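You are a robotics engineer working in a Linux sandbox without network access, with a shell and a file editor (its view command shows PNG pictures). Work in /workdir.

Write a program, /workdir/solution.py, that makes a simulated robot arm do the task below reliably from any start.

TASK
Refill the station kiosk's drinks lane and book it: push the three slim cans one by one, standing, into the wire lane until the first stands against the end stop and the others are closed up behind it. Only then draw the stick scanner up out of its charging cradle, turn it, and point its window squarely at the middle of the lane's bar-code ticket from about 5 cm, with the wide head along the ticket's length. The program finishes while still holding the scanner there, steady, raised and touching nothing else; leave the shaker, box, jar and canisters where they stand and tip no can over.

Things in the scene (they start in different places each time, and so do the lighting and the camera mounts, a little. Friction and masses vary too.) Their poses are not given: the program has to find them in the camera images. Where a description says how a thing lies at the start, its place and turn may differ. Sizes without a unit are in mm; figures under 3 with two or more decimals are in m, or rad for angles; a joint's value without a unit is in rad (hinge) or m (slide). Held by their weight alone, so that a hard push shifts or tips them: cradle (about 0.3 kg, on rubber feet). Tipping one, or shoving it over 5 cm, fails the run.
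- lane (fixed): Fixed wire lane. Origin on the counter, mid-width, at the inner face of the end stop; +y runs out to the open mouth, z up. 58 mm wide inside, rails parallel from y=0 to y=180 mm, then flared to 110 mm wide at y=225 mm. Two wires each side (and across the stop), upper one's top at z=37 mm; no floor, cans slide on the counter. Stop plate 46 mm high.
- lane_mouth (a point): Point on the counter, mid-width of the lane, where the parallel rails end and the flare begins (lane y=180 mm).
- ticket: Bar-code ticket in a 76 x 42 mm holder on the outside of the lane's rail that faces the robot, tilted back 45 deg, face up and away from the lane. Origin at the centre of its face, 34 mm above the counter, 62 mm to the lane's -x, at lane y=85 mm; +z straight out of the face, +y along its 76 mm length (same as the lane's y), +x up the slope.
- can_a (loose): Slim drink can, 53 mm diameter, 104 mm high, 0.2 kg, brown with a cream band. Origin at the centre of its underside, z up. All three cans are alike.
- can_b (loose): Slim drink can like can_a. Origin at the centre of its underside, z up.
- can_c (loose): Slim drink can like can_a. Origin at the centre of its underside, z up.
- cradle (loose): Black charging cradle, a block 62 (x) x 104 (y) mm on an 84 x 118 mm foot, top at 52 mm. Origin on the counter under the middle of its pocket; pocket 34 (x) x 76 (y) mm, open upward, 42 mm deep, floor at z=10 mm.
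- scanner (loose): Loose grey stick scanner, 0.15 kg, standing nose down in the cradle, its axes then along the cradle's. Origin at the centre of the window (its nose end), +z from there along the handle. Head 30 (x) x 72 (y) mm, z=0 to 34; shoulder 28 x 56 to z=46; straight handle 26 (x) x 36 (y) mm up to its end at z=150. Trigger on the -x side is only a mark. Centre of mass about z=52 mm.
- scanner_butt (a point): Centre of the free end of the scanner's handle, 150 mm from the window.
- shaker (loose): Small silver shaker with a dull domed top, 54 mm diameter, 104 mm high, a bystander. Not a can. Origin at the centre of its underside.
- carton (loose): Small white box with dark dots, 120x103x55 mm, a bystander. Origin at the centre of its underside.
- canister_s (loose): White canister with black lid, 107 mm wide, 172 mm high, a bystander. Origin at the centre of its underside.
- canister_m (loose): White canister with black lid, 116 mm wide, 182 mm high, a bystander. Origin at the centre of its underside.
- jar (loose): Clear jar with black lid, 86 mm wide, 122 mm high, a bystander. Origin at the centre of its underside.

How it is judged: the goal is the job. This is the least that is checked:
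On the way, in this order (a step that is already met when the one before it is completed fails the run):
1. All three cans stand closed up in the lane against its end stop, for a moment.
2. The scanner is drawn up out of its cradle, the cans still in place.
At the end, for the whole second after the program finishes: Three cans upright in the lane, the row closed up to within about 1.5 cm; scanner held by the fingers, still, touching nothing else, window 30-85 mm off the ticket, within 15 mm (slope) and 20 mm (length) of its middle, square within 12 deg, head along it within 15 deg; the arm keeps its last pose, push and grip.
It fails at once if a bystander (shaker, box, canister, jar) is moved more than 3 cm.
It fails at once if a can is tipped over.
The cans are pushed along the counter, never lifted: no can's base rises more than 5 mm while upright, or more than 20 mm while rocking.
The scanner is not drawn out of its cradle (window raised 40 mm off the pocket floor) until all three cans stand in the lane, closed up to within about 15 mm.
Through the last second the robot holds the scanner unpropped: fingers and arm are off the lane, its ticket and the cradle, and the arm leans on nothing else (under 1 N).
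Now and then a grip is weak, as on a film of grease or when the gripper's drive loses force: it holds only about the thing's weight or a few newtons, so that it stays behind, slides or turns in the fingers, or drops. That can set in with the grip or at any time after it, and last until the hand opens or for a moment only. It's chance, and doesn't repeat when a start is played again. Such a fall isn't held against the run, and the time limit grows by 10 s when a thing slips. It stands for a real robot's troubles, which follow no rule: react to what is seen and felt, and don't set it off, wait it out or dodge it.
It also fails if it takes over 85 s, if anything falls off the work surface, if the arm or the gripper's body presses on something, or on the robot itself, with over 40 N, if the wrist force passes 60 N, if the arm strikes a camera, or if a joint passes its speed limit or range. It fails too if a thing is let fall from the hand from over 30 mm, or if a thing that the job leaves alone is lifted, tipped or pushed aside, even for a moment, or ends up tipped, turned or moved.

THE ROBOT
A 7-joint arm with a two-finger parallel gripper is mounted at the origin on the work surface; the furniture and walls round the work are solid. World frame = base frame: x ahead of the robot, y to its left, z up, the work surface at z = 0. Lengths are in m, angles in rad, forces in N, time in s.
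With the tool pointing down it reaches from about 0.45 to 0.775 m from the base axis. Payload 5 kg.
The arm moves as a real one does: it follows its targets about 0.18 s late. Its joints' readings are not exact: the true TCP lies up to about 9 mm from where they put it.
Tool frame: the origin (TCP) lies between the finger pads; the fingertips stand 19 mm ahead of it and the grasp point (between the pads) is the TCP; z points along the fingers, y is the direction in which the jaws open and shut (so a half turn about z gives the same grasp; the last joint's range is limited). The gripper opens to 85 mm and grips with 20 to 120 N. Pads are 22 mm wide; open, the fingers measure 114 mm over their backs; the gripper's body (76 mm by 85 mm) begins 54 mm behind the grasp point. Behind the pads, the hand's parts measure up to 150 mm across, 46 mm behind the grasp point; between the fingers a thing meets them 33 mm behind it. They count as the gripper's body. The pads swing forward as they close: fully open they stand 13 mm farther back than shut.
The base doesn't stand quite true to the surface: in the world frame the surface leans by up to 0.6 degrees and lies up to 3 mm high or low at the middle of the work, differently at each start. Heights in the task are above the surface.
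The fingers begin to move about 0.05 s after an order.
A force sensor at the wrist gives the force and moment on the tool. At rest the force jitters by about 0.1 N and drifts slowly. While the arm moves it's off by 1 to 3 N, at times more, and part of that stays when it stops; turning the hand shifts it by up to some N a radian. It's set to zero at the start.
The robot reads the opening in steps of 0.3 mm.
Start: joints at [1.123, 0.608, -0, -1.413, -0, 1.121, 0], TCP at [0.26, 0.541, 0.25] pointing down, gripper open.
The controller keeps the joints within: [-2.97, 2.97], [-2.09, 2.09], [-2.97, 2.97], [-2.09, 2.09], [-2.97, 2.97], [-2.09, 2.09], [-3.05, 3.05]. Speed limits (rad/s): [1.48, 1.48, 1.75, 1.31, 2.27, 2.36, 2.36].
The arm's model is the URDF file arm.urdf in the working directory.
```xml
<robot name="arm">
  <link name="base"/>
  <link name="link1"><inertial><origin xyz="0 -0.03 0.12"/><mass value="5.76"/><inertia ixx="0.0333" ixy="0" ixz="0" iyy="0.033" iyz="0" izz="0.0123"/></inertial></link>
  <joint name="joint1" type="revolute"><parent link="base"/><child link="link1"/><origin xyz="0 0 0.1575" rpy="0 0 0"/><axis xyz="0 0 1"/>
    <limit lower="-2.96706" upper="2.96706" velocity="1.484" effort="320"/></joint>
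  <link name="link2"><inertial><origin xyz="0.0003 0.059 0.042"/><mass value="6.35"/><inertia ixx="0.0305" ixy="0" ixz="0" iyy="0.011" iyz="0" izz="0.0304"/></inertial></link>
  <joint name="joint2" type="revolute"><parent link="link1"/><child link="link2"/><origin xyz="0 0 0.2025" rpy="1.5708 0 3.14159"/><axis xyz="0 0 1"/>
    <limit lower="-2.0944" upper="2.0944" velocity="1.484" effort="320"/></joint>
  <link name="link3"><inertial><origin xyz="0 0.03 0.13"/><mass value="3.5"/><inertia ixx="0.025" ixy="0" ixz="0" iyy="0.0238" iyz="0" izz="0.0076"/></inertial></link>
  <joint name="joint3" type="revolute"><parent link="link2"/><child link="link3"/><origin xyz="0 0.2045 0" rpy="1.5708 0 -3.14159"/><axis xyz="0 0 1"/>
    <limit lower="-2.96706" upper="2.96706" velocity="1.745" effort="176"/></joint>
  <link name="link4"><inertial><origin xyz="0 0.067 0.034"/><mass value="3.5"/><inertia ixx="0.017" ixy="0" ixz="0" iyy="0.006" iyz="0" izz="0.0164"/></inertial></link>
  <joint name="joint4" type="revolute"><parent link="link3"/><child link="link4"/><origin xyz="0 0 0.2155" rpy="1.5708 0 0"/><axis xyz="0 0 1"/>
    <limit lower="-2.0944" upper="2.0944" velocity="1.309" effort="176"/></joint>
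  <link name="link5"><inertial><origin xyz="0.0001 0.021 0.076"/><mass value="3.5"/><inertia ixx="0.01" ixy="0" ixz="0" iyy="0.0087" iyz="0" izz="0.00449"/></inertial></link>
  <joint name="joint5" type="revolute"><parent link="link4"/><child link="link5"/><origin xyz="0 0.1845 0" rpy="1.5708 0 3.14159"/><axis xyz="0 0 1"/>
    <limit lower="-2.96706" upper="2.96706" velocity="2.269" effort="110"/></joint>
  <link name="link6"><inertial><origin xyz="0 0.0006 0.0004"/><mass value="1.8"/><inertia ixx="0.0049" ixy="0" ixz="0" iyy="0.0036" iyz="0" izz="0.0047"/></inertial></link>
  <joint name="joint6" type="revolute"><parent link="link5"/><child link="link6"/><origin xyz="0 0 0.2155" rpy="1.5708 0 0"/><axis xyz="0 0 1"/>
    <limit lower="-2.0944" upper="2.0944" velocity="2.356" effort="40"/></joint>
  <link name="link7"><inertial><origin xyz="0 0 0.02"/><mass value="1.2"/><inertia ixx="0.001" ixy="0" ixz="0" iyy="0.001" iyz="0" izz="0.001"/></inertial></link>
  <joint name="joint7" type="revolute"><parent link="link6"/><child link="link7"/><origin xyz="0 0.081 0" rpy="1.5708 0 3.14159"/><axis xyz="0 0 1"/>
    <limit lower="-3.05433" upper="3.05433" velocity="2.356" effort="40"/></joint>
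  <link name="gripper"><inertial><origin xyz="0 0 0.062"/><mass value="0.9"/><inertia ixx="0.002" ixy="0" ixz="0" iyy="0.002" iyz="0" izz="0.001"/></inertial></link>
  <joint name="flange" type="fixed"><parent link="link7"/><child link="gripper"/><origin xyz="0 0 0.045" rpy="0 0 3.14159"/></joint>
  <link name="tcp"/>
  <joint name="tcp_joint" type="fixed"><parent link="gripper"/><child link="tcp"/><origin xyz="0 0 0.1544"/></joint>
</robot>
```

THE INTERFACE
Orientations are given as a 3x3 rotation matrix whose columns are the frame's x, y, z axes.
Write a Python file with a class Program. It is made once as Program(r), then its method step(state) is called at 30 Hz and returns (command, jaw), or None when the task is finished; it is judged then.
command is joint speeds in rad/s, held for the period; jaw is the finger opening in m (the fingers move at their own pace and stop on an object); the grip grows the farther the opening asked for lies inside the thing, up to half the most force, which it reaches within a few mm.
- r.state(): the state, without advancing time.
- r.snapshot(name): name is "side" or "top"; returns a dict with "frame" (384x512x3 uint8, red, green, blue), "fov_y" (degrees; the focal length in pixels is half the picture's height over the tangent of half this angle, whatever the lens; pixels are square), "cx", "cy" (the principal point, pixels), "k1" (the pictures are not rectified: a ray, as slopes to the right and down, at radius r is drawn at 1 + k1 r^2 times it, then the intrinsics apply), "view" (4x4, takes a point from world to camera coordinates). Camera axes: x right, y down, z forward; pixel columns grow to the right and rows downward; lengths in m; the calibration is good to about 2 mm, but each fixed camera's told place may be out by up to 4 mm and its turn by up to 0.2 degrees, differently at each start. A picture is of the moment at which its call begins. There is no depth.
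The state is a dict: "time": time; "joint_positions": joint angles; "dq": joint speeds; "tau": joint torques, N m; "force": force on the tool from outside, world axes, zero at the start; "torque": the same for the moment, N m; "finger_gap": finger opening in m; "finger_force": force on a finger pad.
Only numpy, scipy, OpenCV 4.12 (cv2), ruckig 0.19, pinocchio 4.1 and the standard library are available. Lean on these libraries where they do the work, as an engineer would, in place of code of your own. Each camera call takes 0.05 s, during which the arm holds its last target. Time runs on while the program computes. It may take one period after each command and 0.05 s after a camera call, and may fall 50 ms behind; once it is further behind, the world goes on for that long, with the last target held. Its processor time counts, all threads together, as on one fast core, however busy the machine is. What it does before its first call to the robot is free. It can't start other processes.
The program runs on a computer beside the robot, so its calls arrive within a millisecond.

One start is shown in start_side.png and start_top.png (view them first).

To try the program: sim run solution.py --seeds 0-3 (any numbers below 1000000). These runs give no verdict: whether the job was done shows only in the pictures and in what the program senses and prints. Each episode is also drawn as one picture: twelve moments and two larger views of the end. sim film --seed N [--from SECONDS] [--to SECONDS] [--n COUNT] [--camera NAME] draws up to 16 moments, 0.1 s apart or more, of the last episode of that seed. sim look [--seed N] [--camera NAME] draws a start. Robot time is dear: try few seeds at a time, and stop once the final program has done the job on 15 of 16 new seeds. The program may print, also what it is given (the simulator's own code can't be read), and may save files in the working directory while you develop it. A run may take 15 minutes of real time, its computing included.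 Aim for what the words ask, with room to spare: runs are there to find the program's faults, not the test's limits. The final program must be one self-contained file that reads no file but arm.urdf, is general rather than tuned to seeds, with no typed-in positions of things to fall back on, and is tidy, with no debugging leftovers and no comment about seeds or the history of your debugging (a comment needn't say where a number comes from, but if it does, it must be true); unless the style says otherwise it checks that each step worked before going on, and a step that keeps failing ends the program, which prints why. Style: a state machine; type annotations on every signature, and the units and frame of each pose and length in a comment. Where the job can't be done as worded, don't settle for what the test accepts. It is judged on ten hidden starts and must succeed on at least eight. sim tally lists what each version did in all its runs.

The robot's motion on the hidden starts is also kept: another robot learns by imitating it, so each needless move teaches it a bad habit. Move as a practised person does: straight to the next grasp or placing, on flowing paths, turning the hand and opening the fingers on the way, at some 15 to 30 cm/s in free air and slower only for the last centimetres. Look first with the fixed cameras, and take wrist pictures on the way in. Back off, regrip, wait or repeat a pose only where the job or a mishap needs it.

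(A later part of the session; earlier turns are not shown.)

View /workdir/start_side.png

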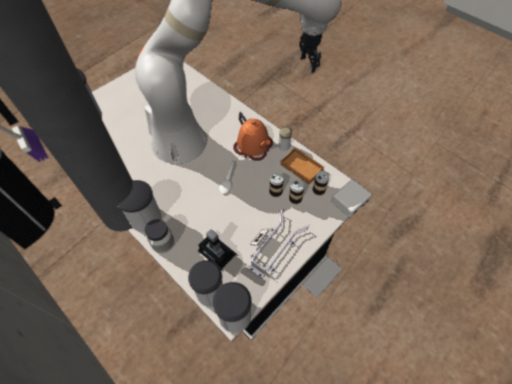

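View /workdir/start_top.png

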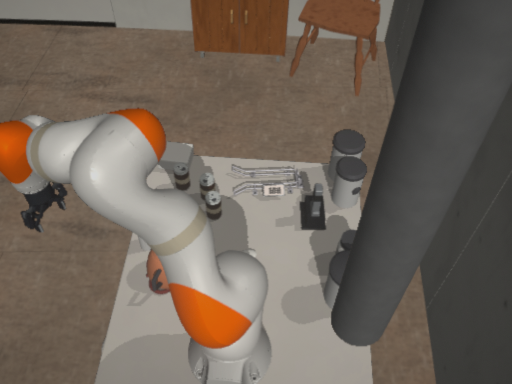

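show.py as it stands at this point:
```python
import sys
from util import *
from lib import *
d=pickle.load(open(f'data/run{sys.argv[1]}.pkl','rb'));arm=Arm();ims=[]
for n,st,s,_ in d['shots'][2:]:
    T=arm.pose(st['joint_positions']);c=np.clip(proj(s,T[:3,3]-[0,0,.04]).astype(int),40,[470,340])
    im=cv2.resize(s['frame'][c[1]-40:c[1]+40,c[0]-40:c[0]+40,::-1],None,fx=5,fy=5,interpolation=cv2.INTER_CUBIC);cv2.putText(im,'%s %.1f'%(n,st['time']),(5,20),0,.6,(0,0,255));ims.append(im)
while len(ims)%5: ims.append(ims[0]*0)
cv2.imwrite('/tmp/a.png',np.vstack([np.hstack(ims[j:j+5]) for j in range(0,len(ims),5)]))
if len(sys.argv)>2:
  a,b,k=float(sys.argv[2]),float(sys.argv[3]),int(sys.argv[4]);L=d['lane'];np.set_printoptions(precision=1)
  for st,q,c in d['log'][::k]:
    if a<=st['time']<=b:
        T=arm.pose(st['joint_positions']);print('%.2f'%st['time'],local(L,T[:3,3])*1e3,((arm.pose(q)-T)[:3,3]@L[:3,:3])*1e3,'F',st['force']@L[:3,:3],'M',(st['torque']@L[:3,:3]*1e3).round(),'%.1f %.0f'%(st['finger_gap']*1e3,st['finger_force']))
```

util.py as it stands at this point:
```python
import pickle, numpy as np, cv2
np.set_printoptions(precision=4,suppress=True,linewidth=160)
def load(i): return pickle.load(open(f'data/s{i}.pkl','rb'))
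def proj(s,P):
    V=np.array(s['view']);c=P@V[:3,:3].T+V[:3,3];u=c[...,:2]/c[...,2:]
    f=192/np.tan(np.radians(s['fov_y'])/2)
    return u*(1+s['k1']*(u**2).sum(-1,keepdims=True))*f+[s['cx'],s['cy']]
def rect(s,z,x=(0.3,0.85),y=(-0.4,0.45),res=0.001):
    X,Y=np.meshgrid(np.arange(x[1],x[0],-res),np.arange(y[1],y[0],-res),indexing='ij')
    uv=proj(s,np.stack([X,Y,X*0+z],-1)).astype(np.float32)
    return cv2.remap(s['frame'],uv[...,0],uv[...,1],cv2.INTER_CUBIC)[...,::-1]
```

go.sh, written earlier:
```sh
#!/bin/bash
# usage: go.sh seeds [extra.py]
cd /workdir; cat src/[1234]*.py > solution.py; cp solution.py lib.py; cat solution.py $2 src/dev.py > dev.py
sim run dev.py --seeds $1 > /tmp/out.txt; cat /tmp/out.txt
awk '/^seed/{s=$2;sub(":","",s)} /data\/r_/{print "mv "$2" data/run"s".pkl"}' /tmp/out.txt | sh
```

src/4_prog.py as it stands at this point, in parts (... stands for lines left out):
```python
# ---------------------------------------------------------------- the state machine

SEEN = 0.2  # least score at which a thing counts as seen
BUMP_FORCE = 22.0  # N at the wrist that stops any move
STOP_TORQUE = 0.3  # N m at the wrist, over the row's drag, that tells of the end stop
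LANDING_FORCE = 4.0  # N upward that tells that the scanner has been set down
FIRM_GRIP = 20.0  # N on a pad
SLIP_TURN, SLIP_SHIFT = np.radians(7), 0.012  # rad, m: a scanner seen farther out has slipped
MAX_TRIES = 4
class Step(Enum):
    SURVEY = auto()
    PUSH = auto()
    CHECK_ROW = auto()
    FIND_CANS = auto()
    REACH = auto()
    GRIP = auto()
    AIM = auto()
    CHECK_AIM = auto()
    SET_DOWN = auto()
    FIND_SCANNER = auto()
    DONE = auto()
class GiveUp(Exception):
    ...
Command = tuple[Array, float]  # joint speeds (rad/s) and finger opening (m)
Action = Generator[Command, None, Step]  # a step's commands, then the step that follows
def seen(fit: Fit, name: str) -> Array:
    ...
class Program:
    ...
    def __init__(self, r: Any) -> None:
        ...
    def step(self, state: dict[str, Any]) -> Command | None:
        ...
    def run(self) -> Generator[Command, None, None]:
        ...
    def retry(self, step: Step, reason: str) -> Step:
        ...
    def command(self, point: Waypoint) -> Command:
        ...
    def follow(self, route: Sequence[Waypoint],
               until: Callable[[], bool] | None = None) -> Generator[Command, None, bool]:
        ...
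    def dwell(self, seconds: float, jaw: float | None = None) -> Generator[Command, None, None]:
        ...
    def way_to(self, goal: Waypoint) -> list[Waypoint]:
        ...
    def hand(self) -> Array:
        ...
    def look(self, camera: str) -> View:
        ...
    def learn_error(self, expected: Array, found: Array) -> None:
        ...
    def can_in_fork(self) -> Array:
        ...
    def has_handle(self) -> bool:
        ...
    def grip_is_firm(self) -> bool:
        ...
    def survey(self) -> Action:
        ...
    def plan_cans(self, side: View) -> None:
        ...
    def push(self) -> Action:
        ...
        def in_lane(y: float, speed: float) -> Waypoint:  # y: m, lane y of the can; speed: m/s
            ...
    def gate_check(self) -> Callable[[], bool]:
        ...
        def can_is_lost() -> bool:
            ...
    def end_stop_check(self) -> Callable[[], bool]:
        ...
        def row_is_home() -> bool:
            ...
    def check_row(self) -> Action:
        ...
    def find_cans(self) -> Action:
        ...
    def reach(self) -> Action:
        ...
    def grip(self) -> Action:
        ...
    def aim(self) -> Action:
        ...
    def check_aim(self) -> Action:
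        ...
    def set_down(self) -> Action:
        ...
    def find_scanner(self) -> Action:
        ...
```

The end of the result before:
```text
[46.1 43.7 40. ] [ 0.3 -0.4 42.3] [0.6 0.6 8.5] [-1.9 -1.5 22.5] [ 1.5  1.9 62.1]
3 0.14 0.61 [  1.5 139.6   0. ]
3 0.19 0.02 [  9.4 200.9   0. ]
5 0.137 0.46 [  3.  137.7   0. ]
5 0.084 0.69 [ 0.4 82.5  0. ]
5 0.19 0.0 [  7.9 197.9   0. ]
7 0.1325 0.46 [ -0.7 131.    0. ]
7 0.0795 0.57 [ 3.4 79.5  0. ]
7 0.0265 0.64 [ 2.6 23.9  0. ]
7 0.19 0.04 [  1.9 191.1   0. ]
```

```bash
cd /workdir; sed -i 's/^SEEN = 0.2 /SEEN = 0.15 /' src/4_prog.py; bash go.sh 6,7,17,29; python - <<'E'
import cv2,glob,os,numpy as np
f=sorted(glob.glob('pics/film*'),key=os.path.getmtime)[-4:];print(f)
im=[cv2.imread(x)[675:] for x in f];cv2.imwrite('/tmp/b.png',np.vstack(im))
E
```

View /tmp/b.png

```text
seed 6: ran (24.86 s, 0.61 s of it while the program computed)
  peaks (forces smoothed over 0.04 s; joint_speed as a share of its limit): {'wrist_N': 23.83, 'joint_speed': 0.76}
  printed:
    error [-1.2 -3.   9. ]
    error [ 2.7 -4.6  9. ]
    row 0.64 [0.4 1.5]; row 0.52 [2.6 2.6]; row 0.62 [0.4 0.7]; row 0.54 [1.5 1.1]; row 0.54 [2.6 0.4]; row 0.62 [-0.8 -0. ]; held 0.48 [-13.1   3.   -5.1] 6 deg
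    Done: the lane is full and the scanner is aimed at its ticket.
    knocks ['18.1s 25N']
    23.5 data/r_3430429.pkl
seed 7: ran (25.46 s, 0.57 s of it while the program computed)
  peaks (forces smoothed over 0.04 s; joint_speed as a share of its limit): {'wrist_N': 24.1, 'joint_speed': 0.75}
  printed:
    error [ 4.5 -3.5  6.5]
    error [ 6.3 -4.4  6.5]
    row 0.57 [0.4 0. ]; row 0.48 [-0.4  5.6]; row 0.62 [-0.   0.4]; row 0.50 [1.9 2.2]; row 0.52 [-3.   2.6]; row 0.68 [-0.8 -1.1]; held 0.31 [ 0.  0. -2.] 0 deg
    Done: the lane is full and the scanner is aimed at its ticket.
    knocks ['19.2s 24N', '22.0s 11N']
    24.1 data/r_3133833.pkl
seed 17: ran (24.95 s, 0.57 s of it while the program computed)
  peaks (forces smoothed over 0.04 s; joint_speed as a share of its limit): {'wrist_N': 24.6, 'joint_speed': 0.79}
  printed:
    error [ 6.3 -5.   3.5]
    error [ 9.8 -3.4  3.5]
    row 0.71 [ 0.4 -0.4]; row 0.53 [ 2.3 -1.9]; row 0.63 [-0.  -0.8]; row 0.53 [ 3.4 -0.4]; row 0.49 [ 2.6 -2.6]; row 0.63 [-0.8 -0.4]; held 0.46 [ 0.  -1.5 -4. ] 0 deg
    Done: the lane is full and the scanner is aimed at its ticket.
    knocks ['5.0s 8N', '11.3s 7N', '16.6s 9N', '18.5s 26N', '21.2s 14N']
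    23.6 data/r_3145254.pkl
seed 29: stopped at 85.00 s: out of time (85.0 s, 22.8 s of it while the program computed)
  peaks (forces smoothed over 0.04 s; joint_speed as a share of its limit): {'wrist_N': 24.21, 'joint_speed': 0.84}
  printed:
    error [-1.2 -9.5  4.7]
    error [ 6.3 -9.5  4.7]
    row 0.56 [-0.4 -0. ]; row 0.52 [ 0.7 -0. ]; row 0.60 [-0.8 -1.1]; row 0.55 [1.5 1.1]; row 0.60 [1.1 0.8]; row 0.61 [0.8 0.7]; held 0.48 [-111.    -3.   129.6] 94 deg
    23.1 s: the scanner has slipped in the fingers; going to SET_DOWN.
    held 0.49 [-113.3   -1.5  125.7] 92 deg
    loose 0.27 [ 409.8 -231.8   10.3] [  0.9  -0.9 100. ]
    38.1 s: the fingers missed the handle; going to FIND_SCANNER.
    loose 0.27 [ 409.8 -231.8   10.3] [ -0.9   0.9 100. ]
    50.1 s: the fingers missed the handle; going to FIND_SCANNER.
    loose 0.27 [ 411.6 -232.9   10.5] [ -2.1  -0.4 100. ]
    62.4 s: the fingers missed the handle; going to FIND_SCANNER.
    loose 0.27 [ 409.8 -231.8   10.3] [ -0.9   0.9 100. ]
    73.9 s: the fingers missed the handle; going to FIND_SCANNER.
    loose 0.27 [ 409.8 -231.8   10.3] [ -1.   1. 100.]
seed 6 drawn, picture: /workdir/pics/film_45_6.png
seed 7 drawn, picture: /workdir/pics/film_45_7.png
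seed 17 drawn, picture: /workdir/pics/film_45_17.png
seed 29 drawn, picture: /workdir/pics/film_45_29.png
4 run
['pics/film_45_6.png', 'pics/film_45_7.png', 'pics/film_45_17.png', 'pics/film_45_29.png']
```

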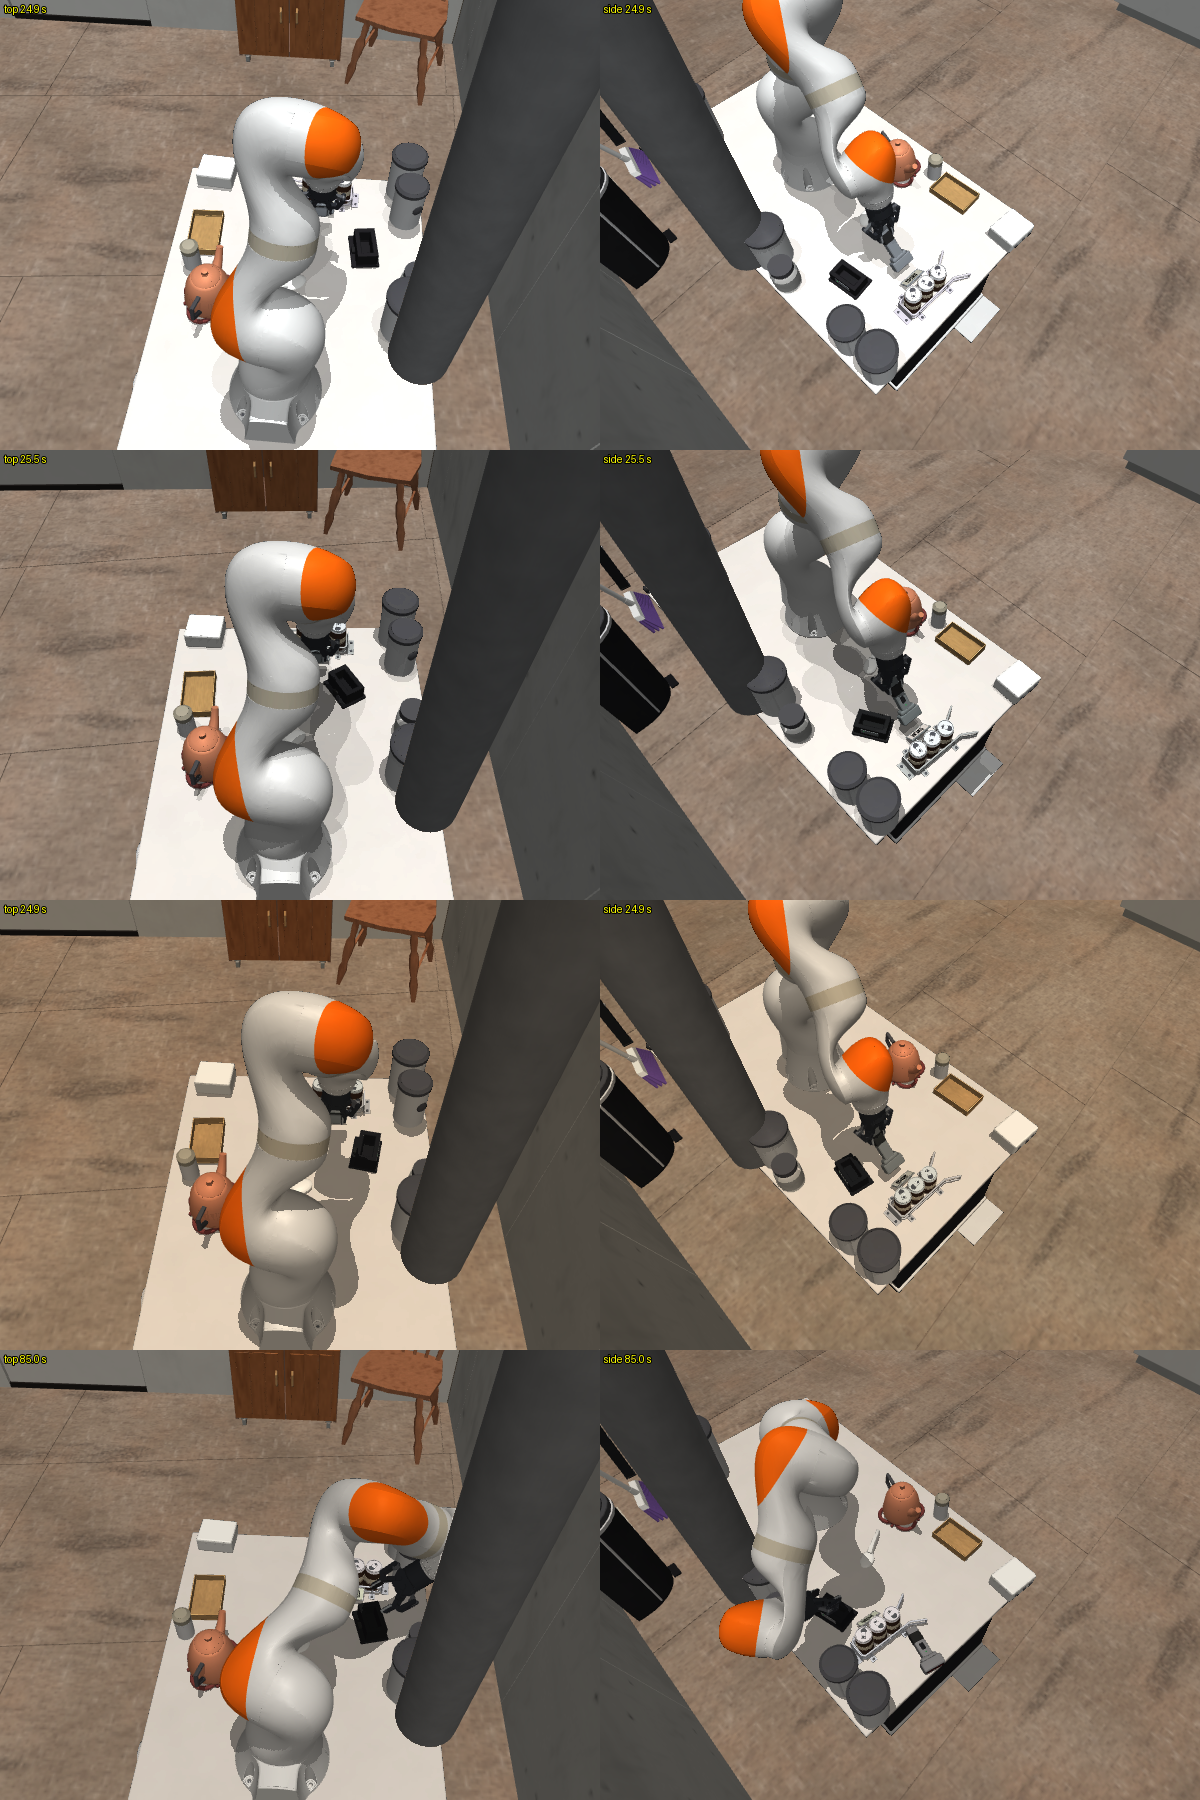

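```bash
cd /workdir; python show.py 6 17.2 18.6 1; echo;  python show.py 7 21.6 22.4 1; cp /tmp/a.png /tmp/c.png; echo; python show.py 17 4.4 5.4 2;python show.py 17 16.1 17 2; python show.py 17 20.8 21.6 1; python - <<'E'
from util import *
from lib import *
arm=Arm();ims=[]
for i in(5,6,7,17):
    d=pickle.load(open(f'data/run{i}.pkl','rb'));n,st,s,_=[x for x in d['shots'] if x[0]=='side'][-1]
    c=proj(s,place(d['lane'],np.array([-.12,.085,.08]))).astype(int)
    ims.append(cv2.resize(s['frame'][c[1]-40:c[1]+40,c[0]-40:c[0]+40,::-1],None,fx=6,fy=6,interpolation=cv2.INTER_CUBIC))
cv2.imwrite('/tmp/a.png',np.hstack(ims))
E
```

View /tmp/a.png

```text


Traceback (most recent call last):
  File "/workdir/show.py", line 4, in <module>
    d=pickle.load(open(f'data/run{sys.argv[1]}.pkl','rb'));arm=Arm();ims=[]
ModuleNotFoundError: No module named 'program'
Traceback (most recent call last):
  File "/workdir/show.py", line 4, in <module>
    d=pickle.load(open(f'data/run{sys.argv[1]}.pkl','rb'));arm=Arm();ims=[]
ModuleNotFoundError: No module named 'program'
Traceback (most recent call last):
  File "/workdir/show.py", line 4, in <module>
    d=pickle.load(open(f'data/run{sys.argv[1]}.pkl','rb'));arm=Arm();ims=[]
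ModuleNotFoundError: No module named 'program'
Traceback (most recent call last):
  File "/workdir/show.py", line 4, in <module>
    d=pickle.load(open(f'data/run{sys.argv[1]}.pkl','rb'));arm=Arm();ims=[]
ModuleNotFoundError: No module named 'program'
Traceback (most recent call last):
  File "/workdir/show.py", line 4, in <module>
    d=pickle.load(open(f'data/run{sys.argv[1]}.pkl','rb'));arm=Arm();ims=[]
ModuleNotFoundError: No module named 'program'
Traceback (most recent call last):
  File "<stdin>", line 5, in <module>
ModuleNotFoundError: No module named 'program'
```

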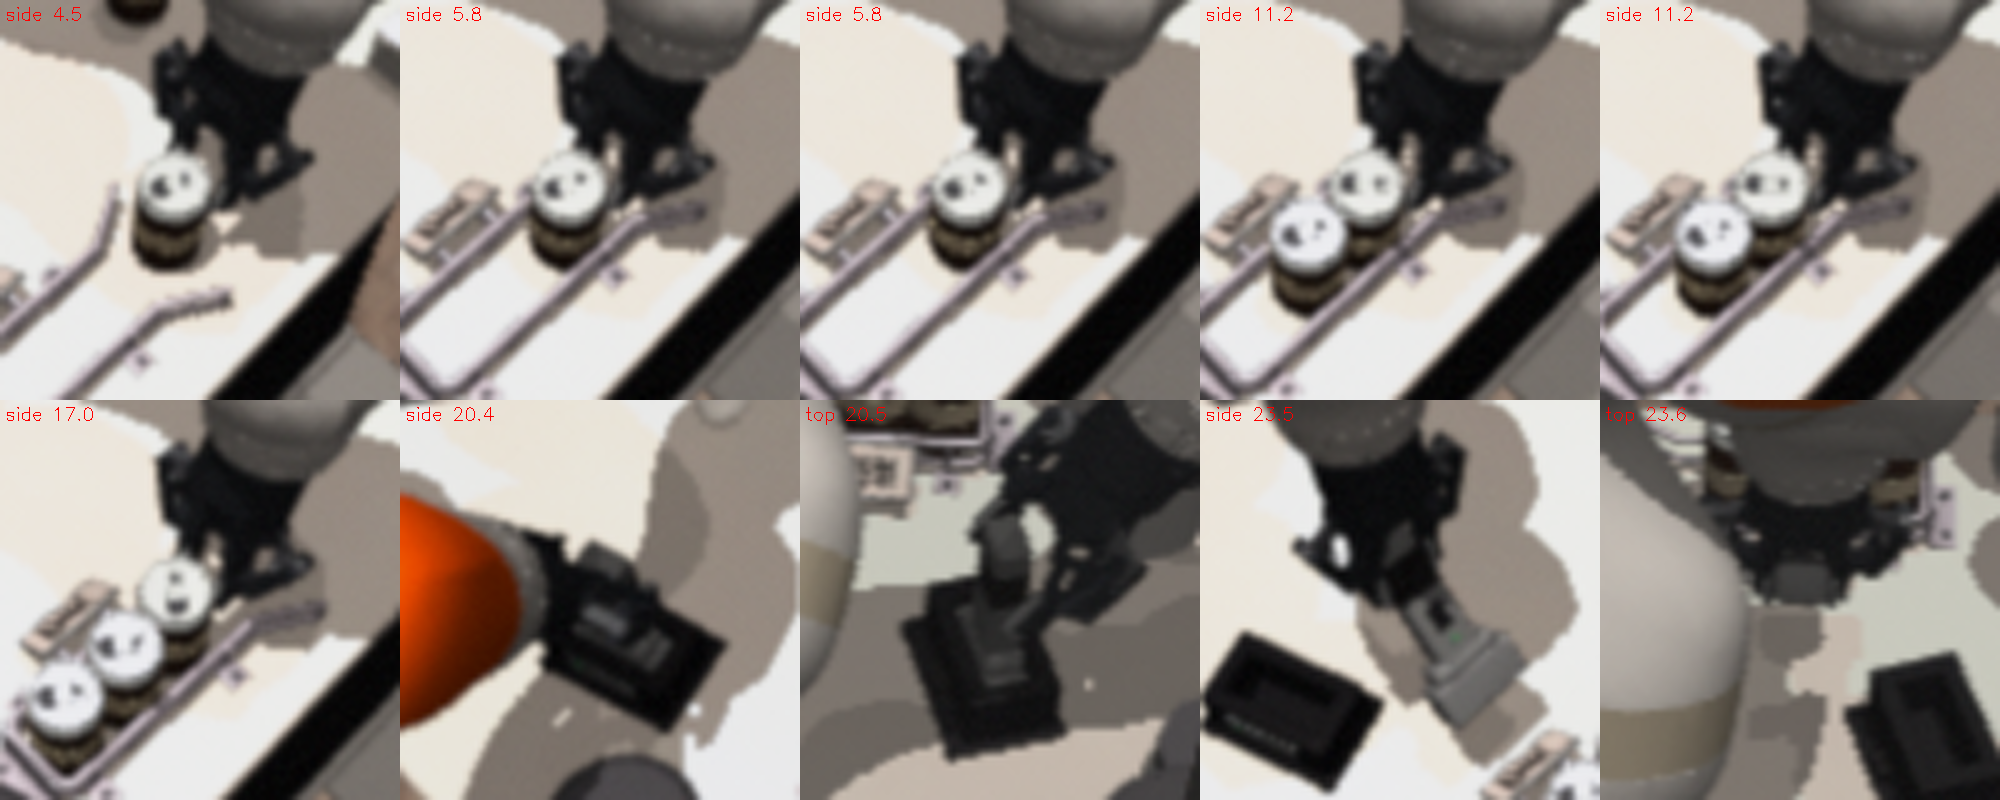

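```bash
cd /workdir; echo "import sys,lib; sys.modules['program']=lib" >> util.py; python show.py 6 17.4 18.5 1; echo;  python show.py 7 21.7 22.4 1;  echo; python show.py 17 4.4 5.4 2;python show.py 17 16.1 17 2; python show.py 17 20.9 21.6 1; python - <<'E'
from util import *
from lib import *
arm=Arm();ims=[]
for i in(5,6,7,17):
    d=pickle.load(open(f'data/run{i}.pkl','rb'));n,st,s,_=[x for x in d['shots'] if x[0]=='side'][-1]
    c=proj(s,place(d['lane'],np.array([-.12,.085,.08]))).astype(int)
    ims.append(cv2.resize(s['frame'][c[1]-40:c[1]+40,c[0]-40:c[0]+40,::-1],None,fx=6,fy=6,interpolation=cv2.INTER_CUBIC))
cv2.imwrite('/tmp/a.png',np.hstack(ims))
E
```

View /tmp/a.png

```text
17.43 [  2.9 168.3  73.8] [-0.1 -2.3 -0.1] F [-0.3  2.2  1.9] M [490.  -1.  -2.] 25.9 1
17.46 [  2.9 167.8  73.8] [-0.1 -2.2 -0.1] F [-0.2  1.9  1.9] M [497.   1.   1.] 25.9 1
17.49 [  2.9 167.5  73.9] [-0.1 -2.2 -0.1] F [0.3 2.  1.9] M [502.  -3.  -2.] 25.9 1
17.52 [  2.9 167.2  73.8] [-0.1 -2.2 -0.1] F [0.1 1.8 1.8] M [494.   9.   4.] 25.9 1
17.56 [  2.9 166.8  73.9] [-0.1 -2.2 -0.1] F [0.1 1.9 1.7] M [498. -13. -12.] 25.9 1
17.59 [  2.9 166.4  73.8] [-0.1 -2.2 -0.1] F [-0.2  1.9  1.9] M [499.  15. -17.] 25.9 1
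17.62 [  2.9 166.2  73.8] [-0.1 -2.2 -0.1] F [-0.4  2.1  1.5] M [503.  -6.  -8.] 25.9 1
17.66 [  2.9 165.8  73.8] [-0.1 -2.2 -0.1] F [-0.5  2.   1.6] M [507.   5. -11.] 25.9 1
17.69 [  2.9 165.5  73.8] [-0.1 -2.3 -0.1] F [-0.6  3.   2. ] M [679.  12. -24.] 25.9 1
17.73 [  2.9 165.2  73.8] [-0.1 -2.3 -0.1] F [-0.2  4.5  2.9] M [958.  23. -39.] 25.9 2
17.76 [  2.9 165.1  73.8] [-0.2 -2.5 -0.1] F [-0.4  6.2  3.6] M [1250.   77.  -41.] 25.9 3
17.79 [  3.  164.8  73.9] [-0.2 -2.6 -0.1] F [-0.6  7.8  4. ] M [1559.   92.  -34.] 25.9 4
17.82 [  3.  164.6  73.9] [-0.2 -2.7 -0.1] F [-0.6  9.5  4.3] M [1888.  110.  -69.] 25.9 4
17.86 [  3.  164.5  73.9] [-0.3 -2.9 -0.1] F [-0.4 11.4  4.7] M [2237.  116.  -80.] 25.9 5
17.89 [  3.  164.3  73.9] [-0.3 -3.  -0.2] F [-0.5 13.2  5.2] M [2612.  120.  -71.] 25.9 6
17.93 [  3.1 164.1  73.9] [-0.3 -3.2 -0.2] F [-0.8 14.9  5.6] M [2992.  113.  -78.] 25.9 7
17.96 [  3.1 164.   73.9] [-0.3 -3.4 -0.2] F [-0.9 17.3  5.9] M [3349.  126. -100.] 25.9 7
17.99 [  3.1 163.8  73.9] [-0.3 -3.6 -0.1] F [-1.  19.4  6.3] M [3711.  140.  -95.] 25.9 8
18.02 [  3.2 163.7  73.9] [0. 0. 0.] F [-0.9 21.4  6.4] M [4120.  145. -102.] 25.9 9
18.06 [  3.2 163.6  73.9] [ 0.   0.2 -0. ] F [-0.8 23.6  7.1] M [4530.  124. -118.] 25.9 10
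18.09 [  3.2 163.5  73.9] [0.  0.2 0. ] F [-0.9 23.8  6.8] M [4642.  139. -110.] 25.9 10
18.12 [  3.3 163.9  74. ] [-0.1 -0.1 -0.1] F [-0.6 20.6  5.9] M [4016.  115. -101.] 25.9 9
18.16 [  3.3 164.   74. ] [-0.1 -0.3 -0. ] F [-0.5 17.   4.9] M [3467.   97.  -83.] 25.9 7
18.24 [  3.4 164.3  74. ] [-0.2 -0.4  0. ] F [-0.7 12.9  3.9] M [2601.   68.  -55.] 25.9 6
18.27 [  3.4 164.5  74. ] [-0.2 -0.2  0.3] F [-0.6 12.   3.5] M [2407.   57.  -55.] 25.9 5
18.31 [  3.4 164.5  74. ] [-0.2  0.5  0.9] F [-0.5 11.1  3.8] M [2256.   41.  -45.] 25.9 5
18.34 [  3.4 164.6  74. ] [-0.2  1.7  1.9] F [-0.8 10.   3. ] M [2146.   50.  -53.] 25.9 5
18.38 [  3.4 164.6  74.1] [-0.1  3.2  3.5] F [-0.5  9.   2. ] M [1972.   13.  -34.] 25.9 4
18.41 [  3.3 164.8  74.2] [-0.1  5.   5.9] F [-0.3  7.1  0.3] M [1720.  -32.   -5.] 25.9 3
18.44 [  3.3 165.1  74.5] [-0.   6.9  9.1] F [-0.   4.1 -2.1] M [1322.  -17.  -20.] 25.9 2
18.48 [  3.2 165.6  75.1] [ 0.1  8.5 13.2] F [-0.3  1.2 -2.5] M [698.  -6.  -7.] 25.9 1

21.71 [-167.9  -14.3  139.2] [-0.4  0.5 -3.4] F [-0.1 -0.9 -0.9] M [-567. -368.   -4.] 70.1 0
21.74 [-168.1  -14.2  138.2] [-0.3  0.4 -2.4] F [-0.1 -0.6 -1. ] M [-553. -365.  -16.] 68.6 0
21.77 [-168.1  -14.1  137.5] [-0.2  0.3 -1.7] F [ 0.  -0.5 -0.8] M [-557. -363.   -5.] 64.4 0
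21.81 [-168.2  -14.   137. ] [-0.1  0.2 -1.2] F [-0.2 -0.6 -0.4] M [-569. -368.    3.] 59.5 0
21.84 [-168.3  -13.9  136.6] [-0.1  0.1 -0.8] F [ 0.  -0.5  0. ] M [-553. -367.  -21.] 54.6 0
21.88 [-168.3  -13.9  136.4] [-0.1  0.1 -0.6] F [-0.  -0.4 -0.1] M [-542. -370.   -0.] 49.4 0
21.91 [-168.3  -13.9  136.2] [-0.1  0.1 -0.4] F [ 0.1 -0.2 -0.3] M [-564. -379.    2.] 44.5 0
21.94 [-168.3  -13.9  136.1] [-0.   0.  -0.3] F [-0.  -0.2 -0.4] M [-577. -382.   -9.] 39.3 0
21.98 [-168.3  -13.9  136. ] [-0.   0.  -0.2] F [-1.4 -0.4 10.8] M [379.  14.  18.] 35.4 62
22.01 [-168.3  -13.9  136.1] [-0.1  0.  -0.1] F [ 0.2 -1.2  5.7] M [-156. -211.   17.] 35.4 61
22.04 [-168.3  -13.9  136.1] [-0.1  0.   0.4] F [-0.1 -1.6  6.5] M [ -53. -100.   57.] 35.4 61
22.07 [-168.3  -13.9  136.1] [-0.1  0.   1.3] F [-0.1 -1.3  6.6] M [ -61. -103.   49.] 35.4 61
22.11 [-168.3  -13.8  136.1] [-0.1 -0.   2.8] F [ 0.  -1.2  5.3] M [-155. -178.   45.] 35.4 61
22.14 [-168.3  -13.8  136.2] [-0.1 -0.   5.1] F [ 0.1 -0.9  1.6] M [-442. -385.   -7.] 35.4 61
22.18 [-168.3  -13.9  136.4] [-0.   0.   7.9] F [-0.1 -0.  -2.4] M [-683. -467.   -1.] 35.4 60
22.21 [-168.3  -13.9  136.8] [-0.   0.  11.2] F [-0.3 -0.  -2.2] M [-702. -485.   -4.] 35.4 60
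22.24 [-168.4  -13.8  137.7] [ 0.  -0.  14.7] F [-0.1 -0.2 -2.2] M [-722. -504.    6.] 35.4 60
22.27 [-168.4  -13.8  139.1] [ 0.  -0.  18.2] F [-0.2 -1.  -3. ] M [-716. -492.    3.] 35.4 60
22.31 [-168.4  -13.8  141. ] [ 0.1 -0.  21.5] F [ 0.  -0.8 -2.4] M [-749. -497.  -10.] 35.4 60
22.34 [-168.4  -13.8  143.5] [ 0.  -0.  24.3] F [-0.1 -0.4 -2.8] M [-742. -488.    0.] 35.4 60
22.38 [-168.4  -13.8  146.6] [ 0.1 -0.  26.5] F [-0.2 -0.9 -2.2] M [-716. -487.    7.] 35.4 60

4.40 [-43.3 269.7  90.1] [18.1 -6.8 -1.3] F [0.5 0.6 1.3] M [115.  83.   9.] 40.0 1
4.47 [-37.2 267.4  89.7] [16.7 -7.2 -1.9] F [-0.5  0.1  0.3] M [127.  88.  14.] 40.0 1
4.53 [-31.6 264.9  89.1] [15.3 -7.6 -2.8] F [-0.7 -0.   1.7] M [172. 116.   7.] 40.0 1
4.60 [-26.5 262.4  88.3] [14.  -8.1 -4.1] F [-1.5  0.9  1.8] M [224. 118.  -1.] 40.0 1
4.67 [-21.8 259.9  87.1] [12.9 -8.7 -5.4] F [-0.5  0.9  1. ] M [260. 120.  -8.] 40.0 1
4.73 [-17.5 257.3  85.5] [11.9 -9.4 -6.2] F [-0.   2.3  2. ] M [300. 160.  -2.] 39.3 1
4.80 [-13.4 254.5  83.6] [11.6 -9.8 -6.8] F [-1.8  1.8  5. ] M [311. 191. -12.] 38.1 3
4.92 [ -7.4 249.6  80.2] [ 9.4 -8.2 -5.7] F [0.6 3.  3.2] M [333. 132. -12.] 36.0 2
4.98 [ -4.6 247.1  78.5] [ 9.6 -9.4 -6.2] F [-1.9  3.3  6.7] M [301. 217. -27.] 33.5 4
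5.05 [ -1.3 244.5  76.6] [  8.6 -11.1  -6.3] F [0.5 1.5 4. ] M [335. 109.  -2.] 31.1 2
5.12 [  1.8 241.3  74.6] [  6.9 -12.5  -5.5] F [-0.2  1.   2. ] M [384.  67.  -3.] 28.7 1
5.18 [  4.6 237.5  72.7] [  4.9 -13.8  -4.2] F [0.1 0.1 1.4] M [390.   5.  16.] 27.1 1
5.25 [  6.6 233.3  70.9] [  3.1 -14.9  -2.6] F [0.9 1.3 1.4] M [413.   7. -19.] 26.2 1
5.32 [  8.1 228.7  69.7] [  1.7 -15.6  -1.5] F [0.8 2.  0.8] M [370.  -2.  21.] 25.9 1
5.38 [  8.9 223.8  69. ] [  0.9 -16.1  -0.7] F [-0.3  1.6  1. ] M [385. -27.  12.] 25.9 1
16.15 [ -0.4 289.7  89.9] [  3.5 -19.7  -1.9] F [ 0.1 -0.7 -0.1] M [108.  -6.   9.] 40.0 0
16.22 [  0.7 282.8  89.3] [  3.4 -18.   -2.9] F [ 0.5 -0.3 -0.2] M [154.  -1.   4.] 40.0 0
16.28 [  1.7 276.6  88.4] [  3.2 -16.6  -4.3] F [-1.4 -0.4 -0. ] M [194.   9.  13.] 40.0 0
16.35 [  2.6 270.9  87.2] [  3.  -15.6  -5.6] F [-0.9  1.7  1.9] M [295.  29.   6.] 40.0 1
16.42 [  3.6 265.7  85.6] [  2.9 -15.   -6.7] F [-0.1  2.2  4.8] M [362.  43.  -4.] 39.0 2
16.48 [  4.6 260.9  83.7] [  2.7 -14.8  -7.4] F [0.5 2.6 7. ] M [375. 113. -22.] 37.8 4
16.55 [  5.6 256.2  81.5] [  2.6 -14.8  -7.7] F [-1.1  4.4  8.1] M [381.  70. -15.] 35.7 4
16.62 [  6.5 251.4  79. ] [  2.4 -14.7  -7.6] F [-0.3  3.2  6.2] M [379.  43.  -2.] 32.9 4
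16.68 [  7.3 246.8  76.5] [  2.1 -15.   -6.7] F [-0.3  2.5  3.8] M [371.  32.  -2.] 30.2 2
16.75 [  8.1 242.   74.1] [  1.7 -15.3  -5.3] F [-0.5  1.3  2.3] M [376.  20.  -3.] 28.1 1
16.82 [  8.8 237.1  72.1] [  1.1 -15.8  -3.7] F [-0.2  1.8  1.9] M [389. -16.  18.] 26.8 1
16.88 [  9.3 232.1  70.5] [  0.6 -16.1  -2.2] F [0.  1.4 1.6] M [402. -13.  -1.] 26.2 1
16.95 [  9.6 226.9  69.4] [  0.3 -16.4  -1.2] F [0.4 2.  1.6] M [397.  20.  -1.] 25.9 1
20.90 [-182.5  -20.6  137.4] [-0.2 -1.  -4.8] F [ 0.2 -0.9 -0.3] M [ 714. -153.   18.] 70.1 0
20.93 [-182.6  -20.8  136. ] [-0.1 -0.8 -3.4] F [ 0.1 -0.4 -0.5] M [ 712. -127.   22.] 70.1 0
20.97 [-182.7  -21.1  135. ] [-0.1 -0.5 -2.4] F [ 0.1 -0.4 -0.3] M [ 698. -123.   22.] 68.6 0
21.00 [-182.7  -21.2  134.2] [-0.  -0.4 -1.7] F [-0.  -0.3 -0. ] M [ 694. -117.    4.] 64.4 0
21.03 [-182.7  -21.4  133.8] [-0.  -0.2 -1.2] F [ 0.3 -0.2  0.1] M [ 695. -105.    8.] 59.5 0
21.07 [-182.7  -21.4  133.4] [-0.  -0.2 -0.8] F [ 0.4 -0.   0.1] M [ 692. -136.    2.] 54.6 0
21.10 [-182.8  -21.5  133.1] [ 0.  -0.1 -0.5] F [ 0.3  0.  -0.1] M [ 681. -114.  -12.] 49.4 0
21.13 [-182.8  -21.5  132.9] [ 0.  -0.1 -0.4] F [ 0.2 -0.4  0.2] M [ 689. -111.  -23.] 44.5 0
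21.17 [-182.8  -21.5  132.8] [ 0.  -0.1 -0.2] F [ 0.5 -0.3 -0.1] M [ 710. -127.    3.] 39.3 0
21.20 [-182.8  -21.6  132.8] [ 0.  -0.  -0.2] F [ 0.1  0.3 13.6] M [-571. -318.   53.] 35.4 62
21.23 [-182.7  -21.6  132.9] [-0.1  0.  -0.1] F [-0.4  2.2  9.1] M [132. -80. -73.] 35.4 61
21.27 [-182.7  -21.7  132.9] [-0.1  0.1  0.4] F [-0.6  2.1  9.5] M [  29.  -21. -109.] 35.4 61
21.30 [-182.7  -21.6  132.9] [-0.1  0.   1.4] F [-0.8  2.1  9.7] M [  19.    6. -119.] 35.4 61
21.33 [-182.7  -21.6  132.9] [-0.1  0.   2.9] F [-0.6  1.9  8.5] M [ 153.   10. -105.] 35.4 61
21.37 [-182.7  -21.6  133. ] [-0.1  0.   5.1] F [-0.1  1.3  3.8] M [ 605. -149.  -36.] 35.4 61
21.40 [-182.7  -21.6  133.1] [-0.1 -0.   8. ] F [-0.1 -0.4 -1.5] M [ 863. -127.  -21.] 35.4 60
21.43 [-182.8  -21.5  133.6] [ 0.  -0.1 11.3] F [-0.1  0.1 -1.8] M [ 929. -158.   -9.] 35.4 60
21.47 [-182.8  -21.5  134.5] [ 0.  -0.1 14.8] F [ 0.1  0.2 -2. ] M [ 924. -126.   -3.] 35.4 60
21.50 [-182.8  -21.5  135.9] [ 0.1 -0.1 18.2] F [-0.1  0.3 -2.9] M [ 932. -155.    7.] 35.4 60
21.53 [-182.8  -21.5  137.8] [ 0.1 -0.1 21.5] F [ 0.1 -0.1 -2.4] M [ 924. -173.  -10.] 35.4 60
21.57 [-182.8  -21.6  140.3] [ 0.1 -0.  24.3] F [ 0.1 -0.4 -2.8] M [ 933. -144.  -18.] 35.4 60
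21.60 [-182.8  -21.6  143.4] [ 0.  -0.  26.5] F [-0.  -0.2 -2.5] M [ 926. -149.   -4.] 35.4 60
```

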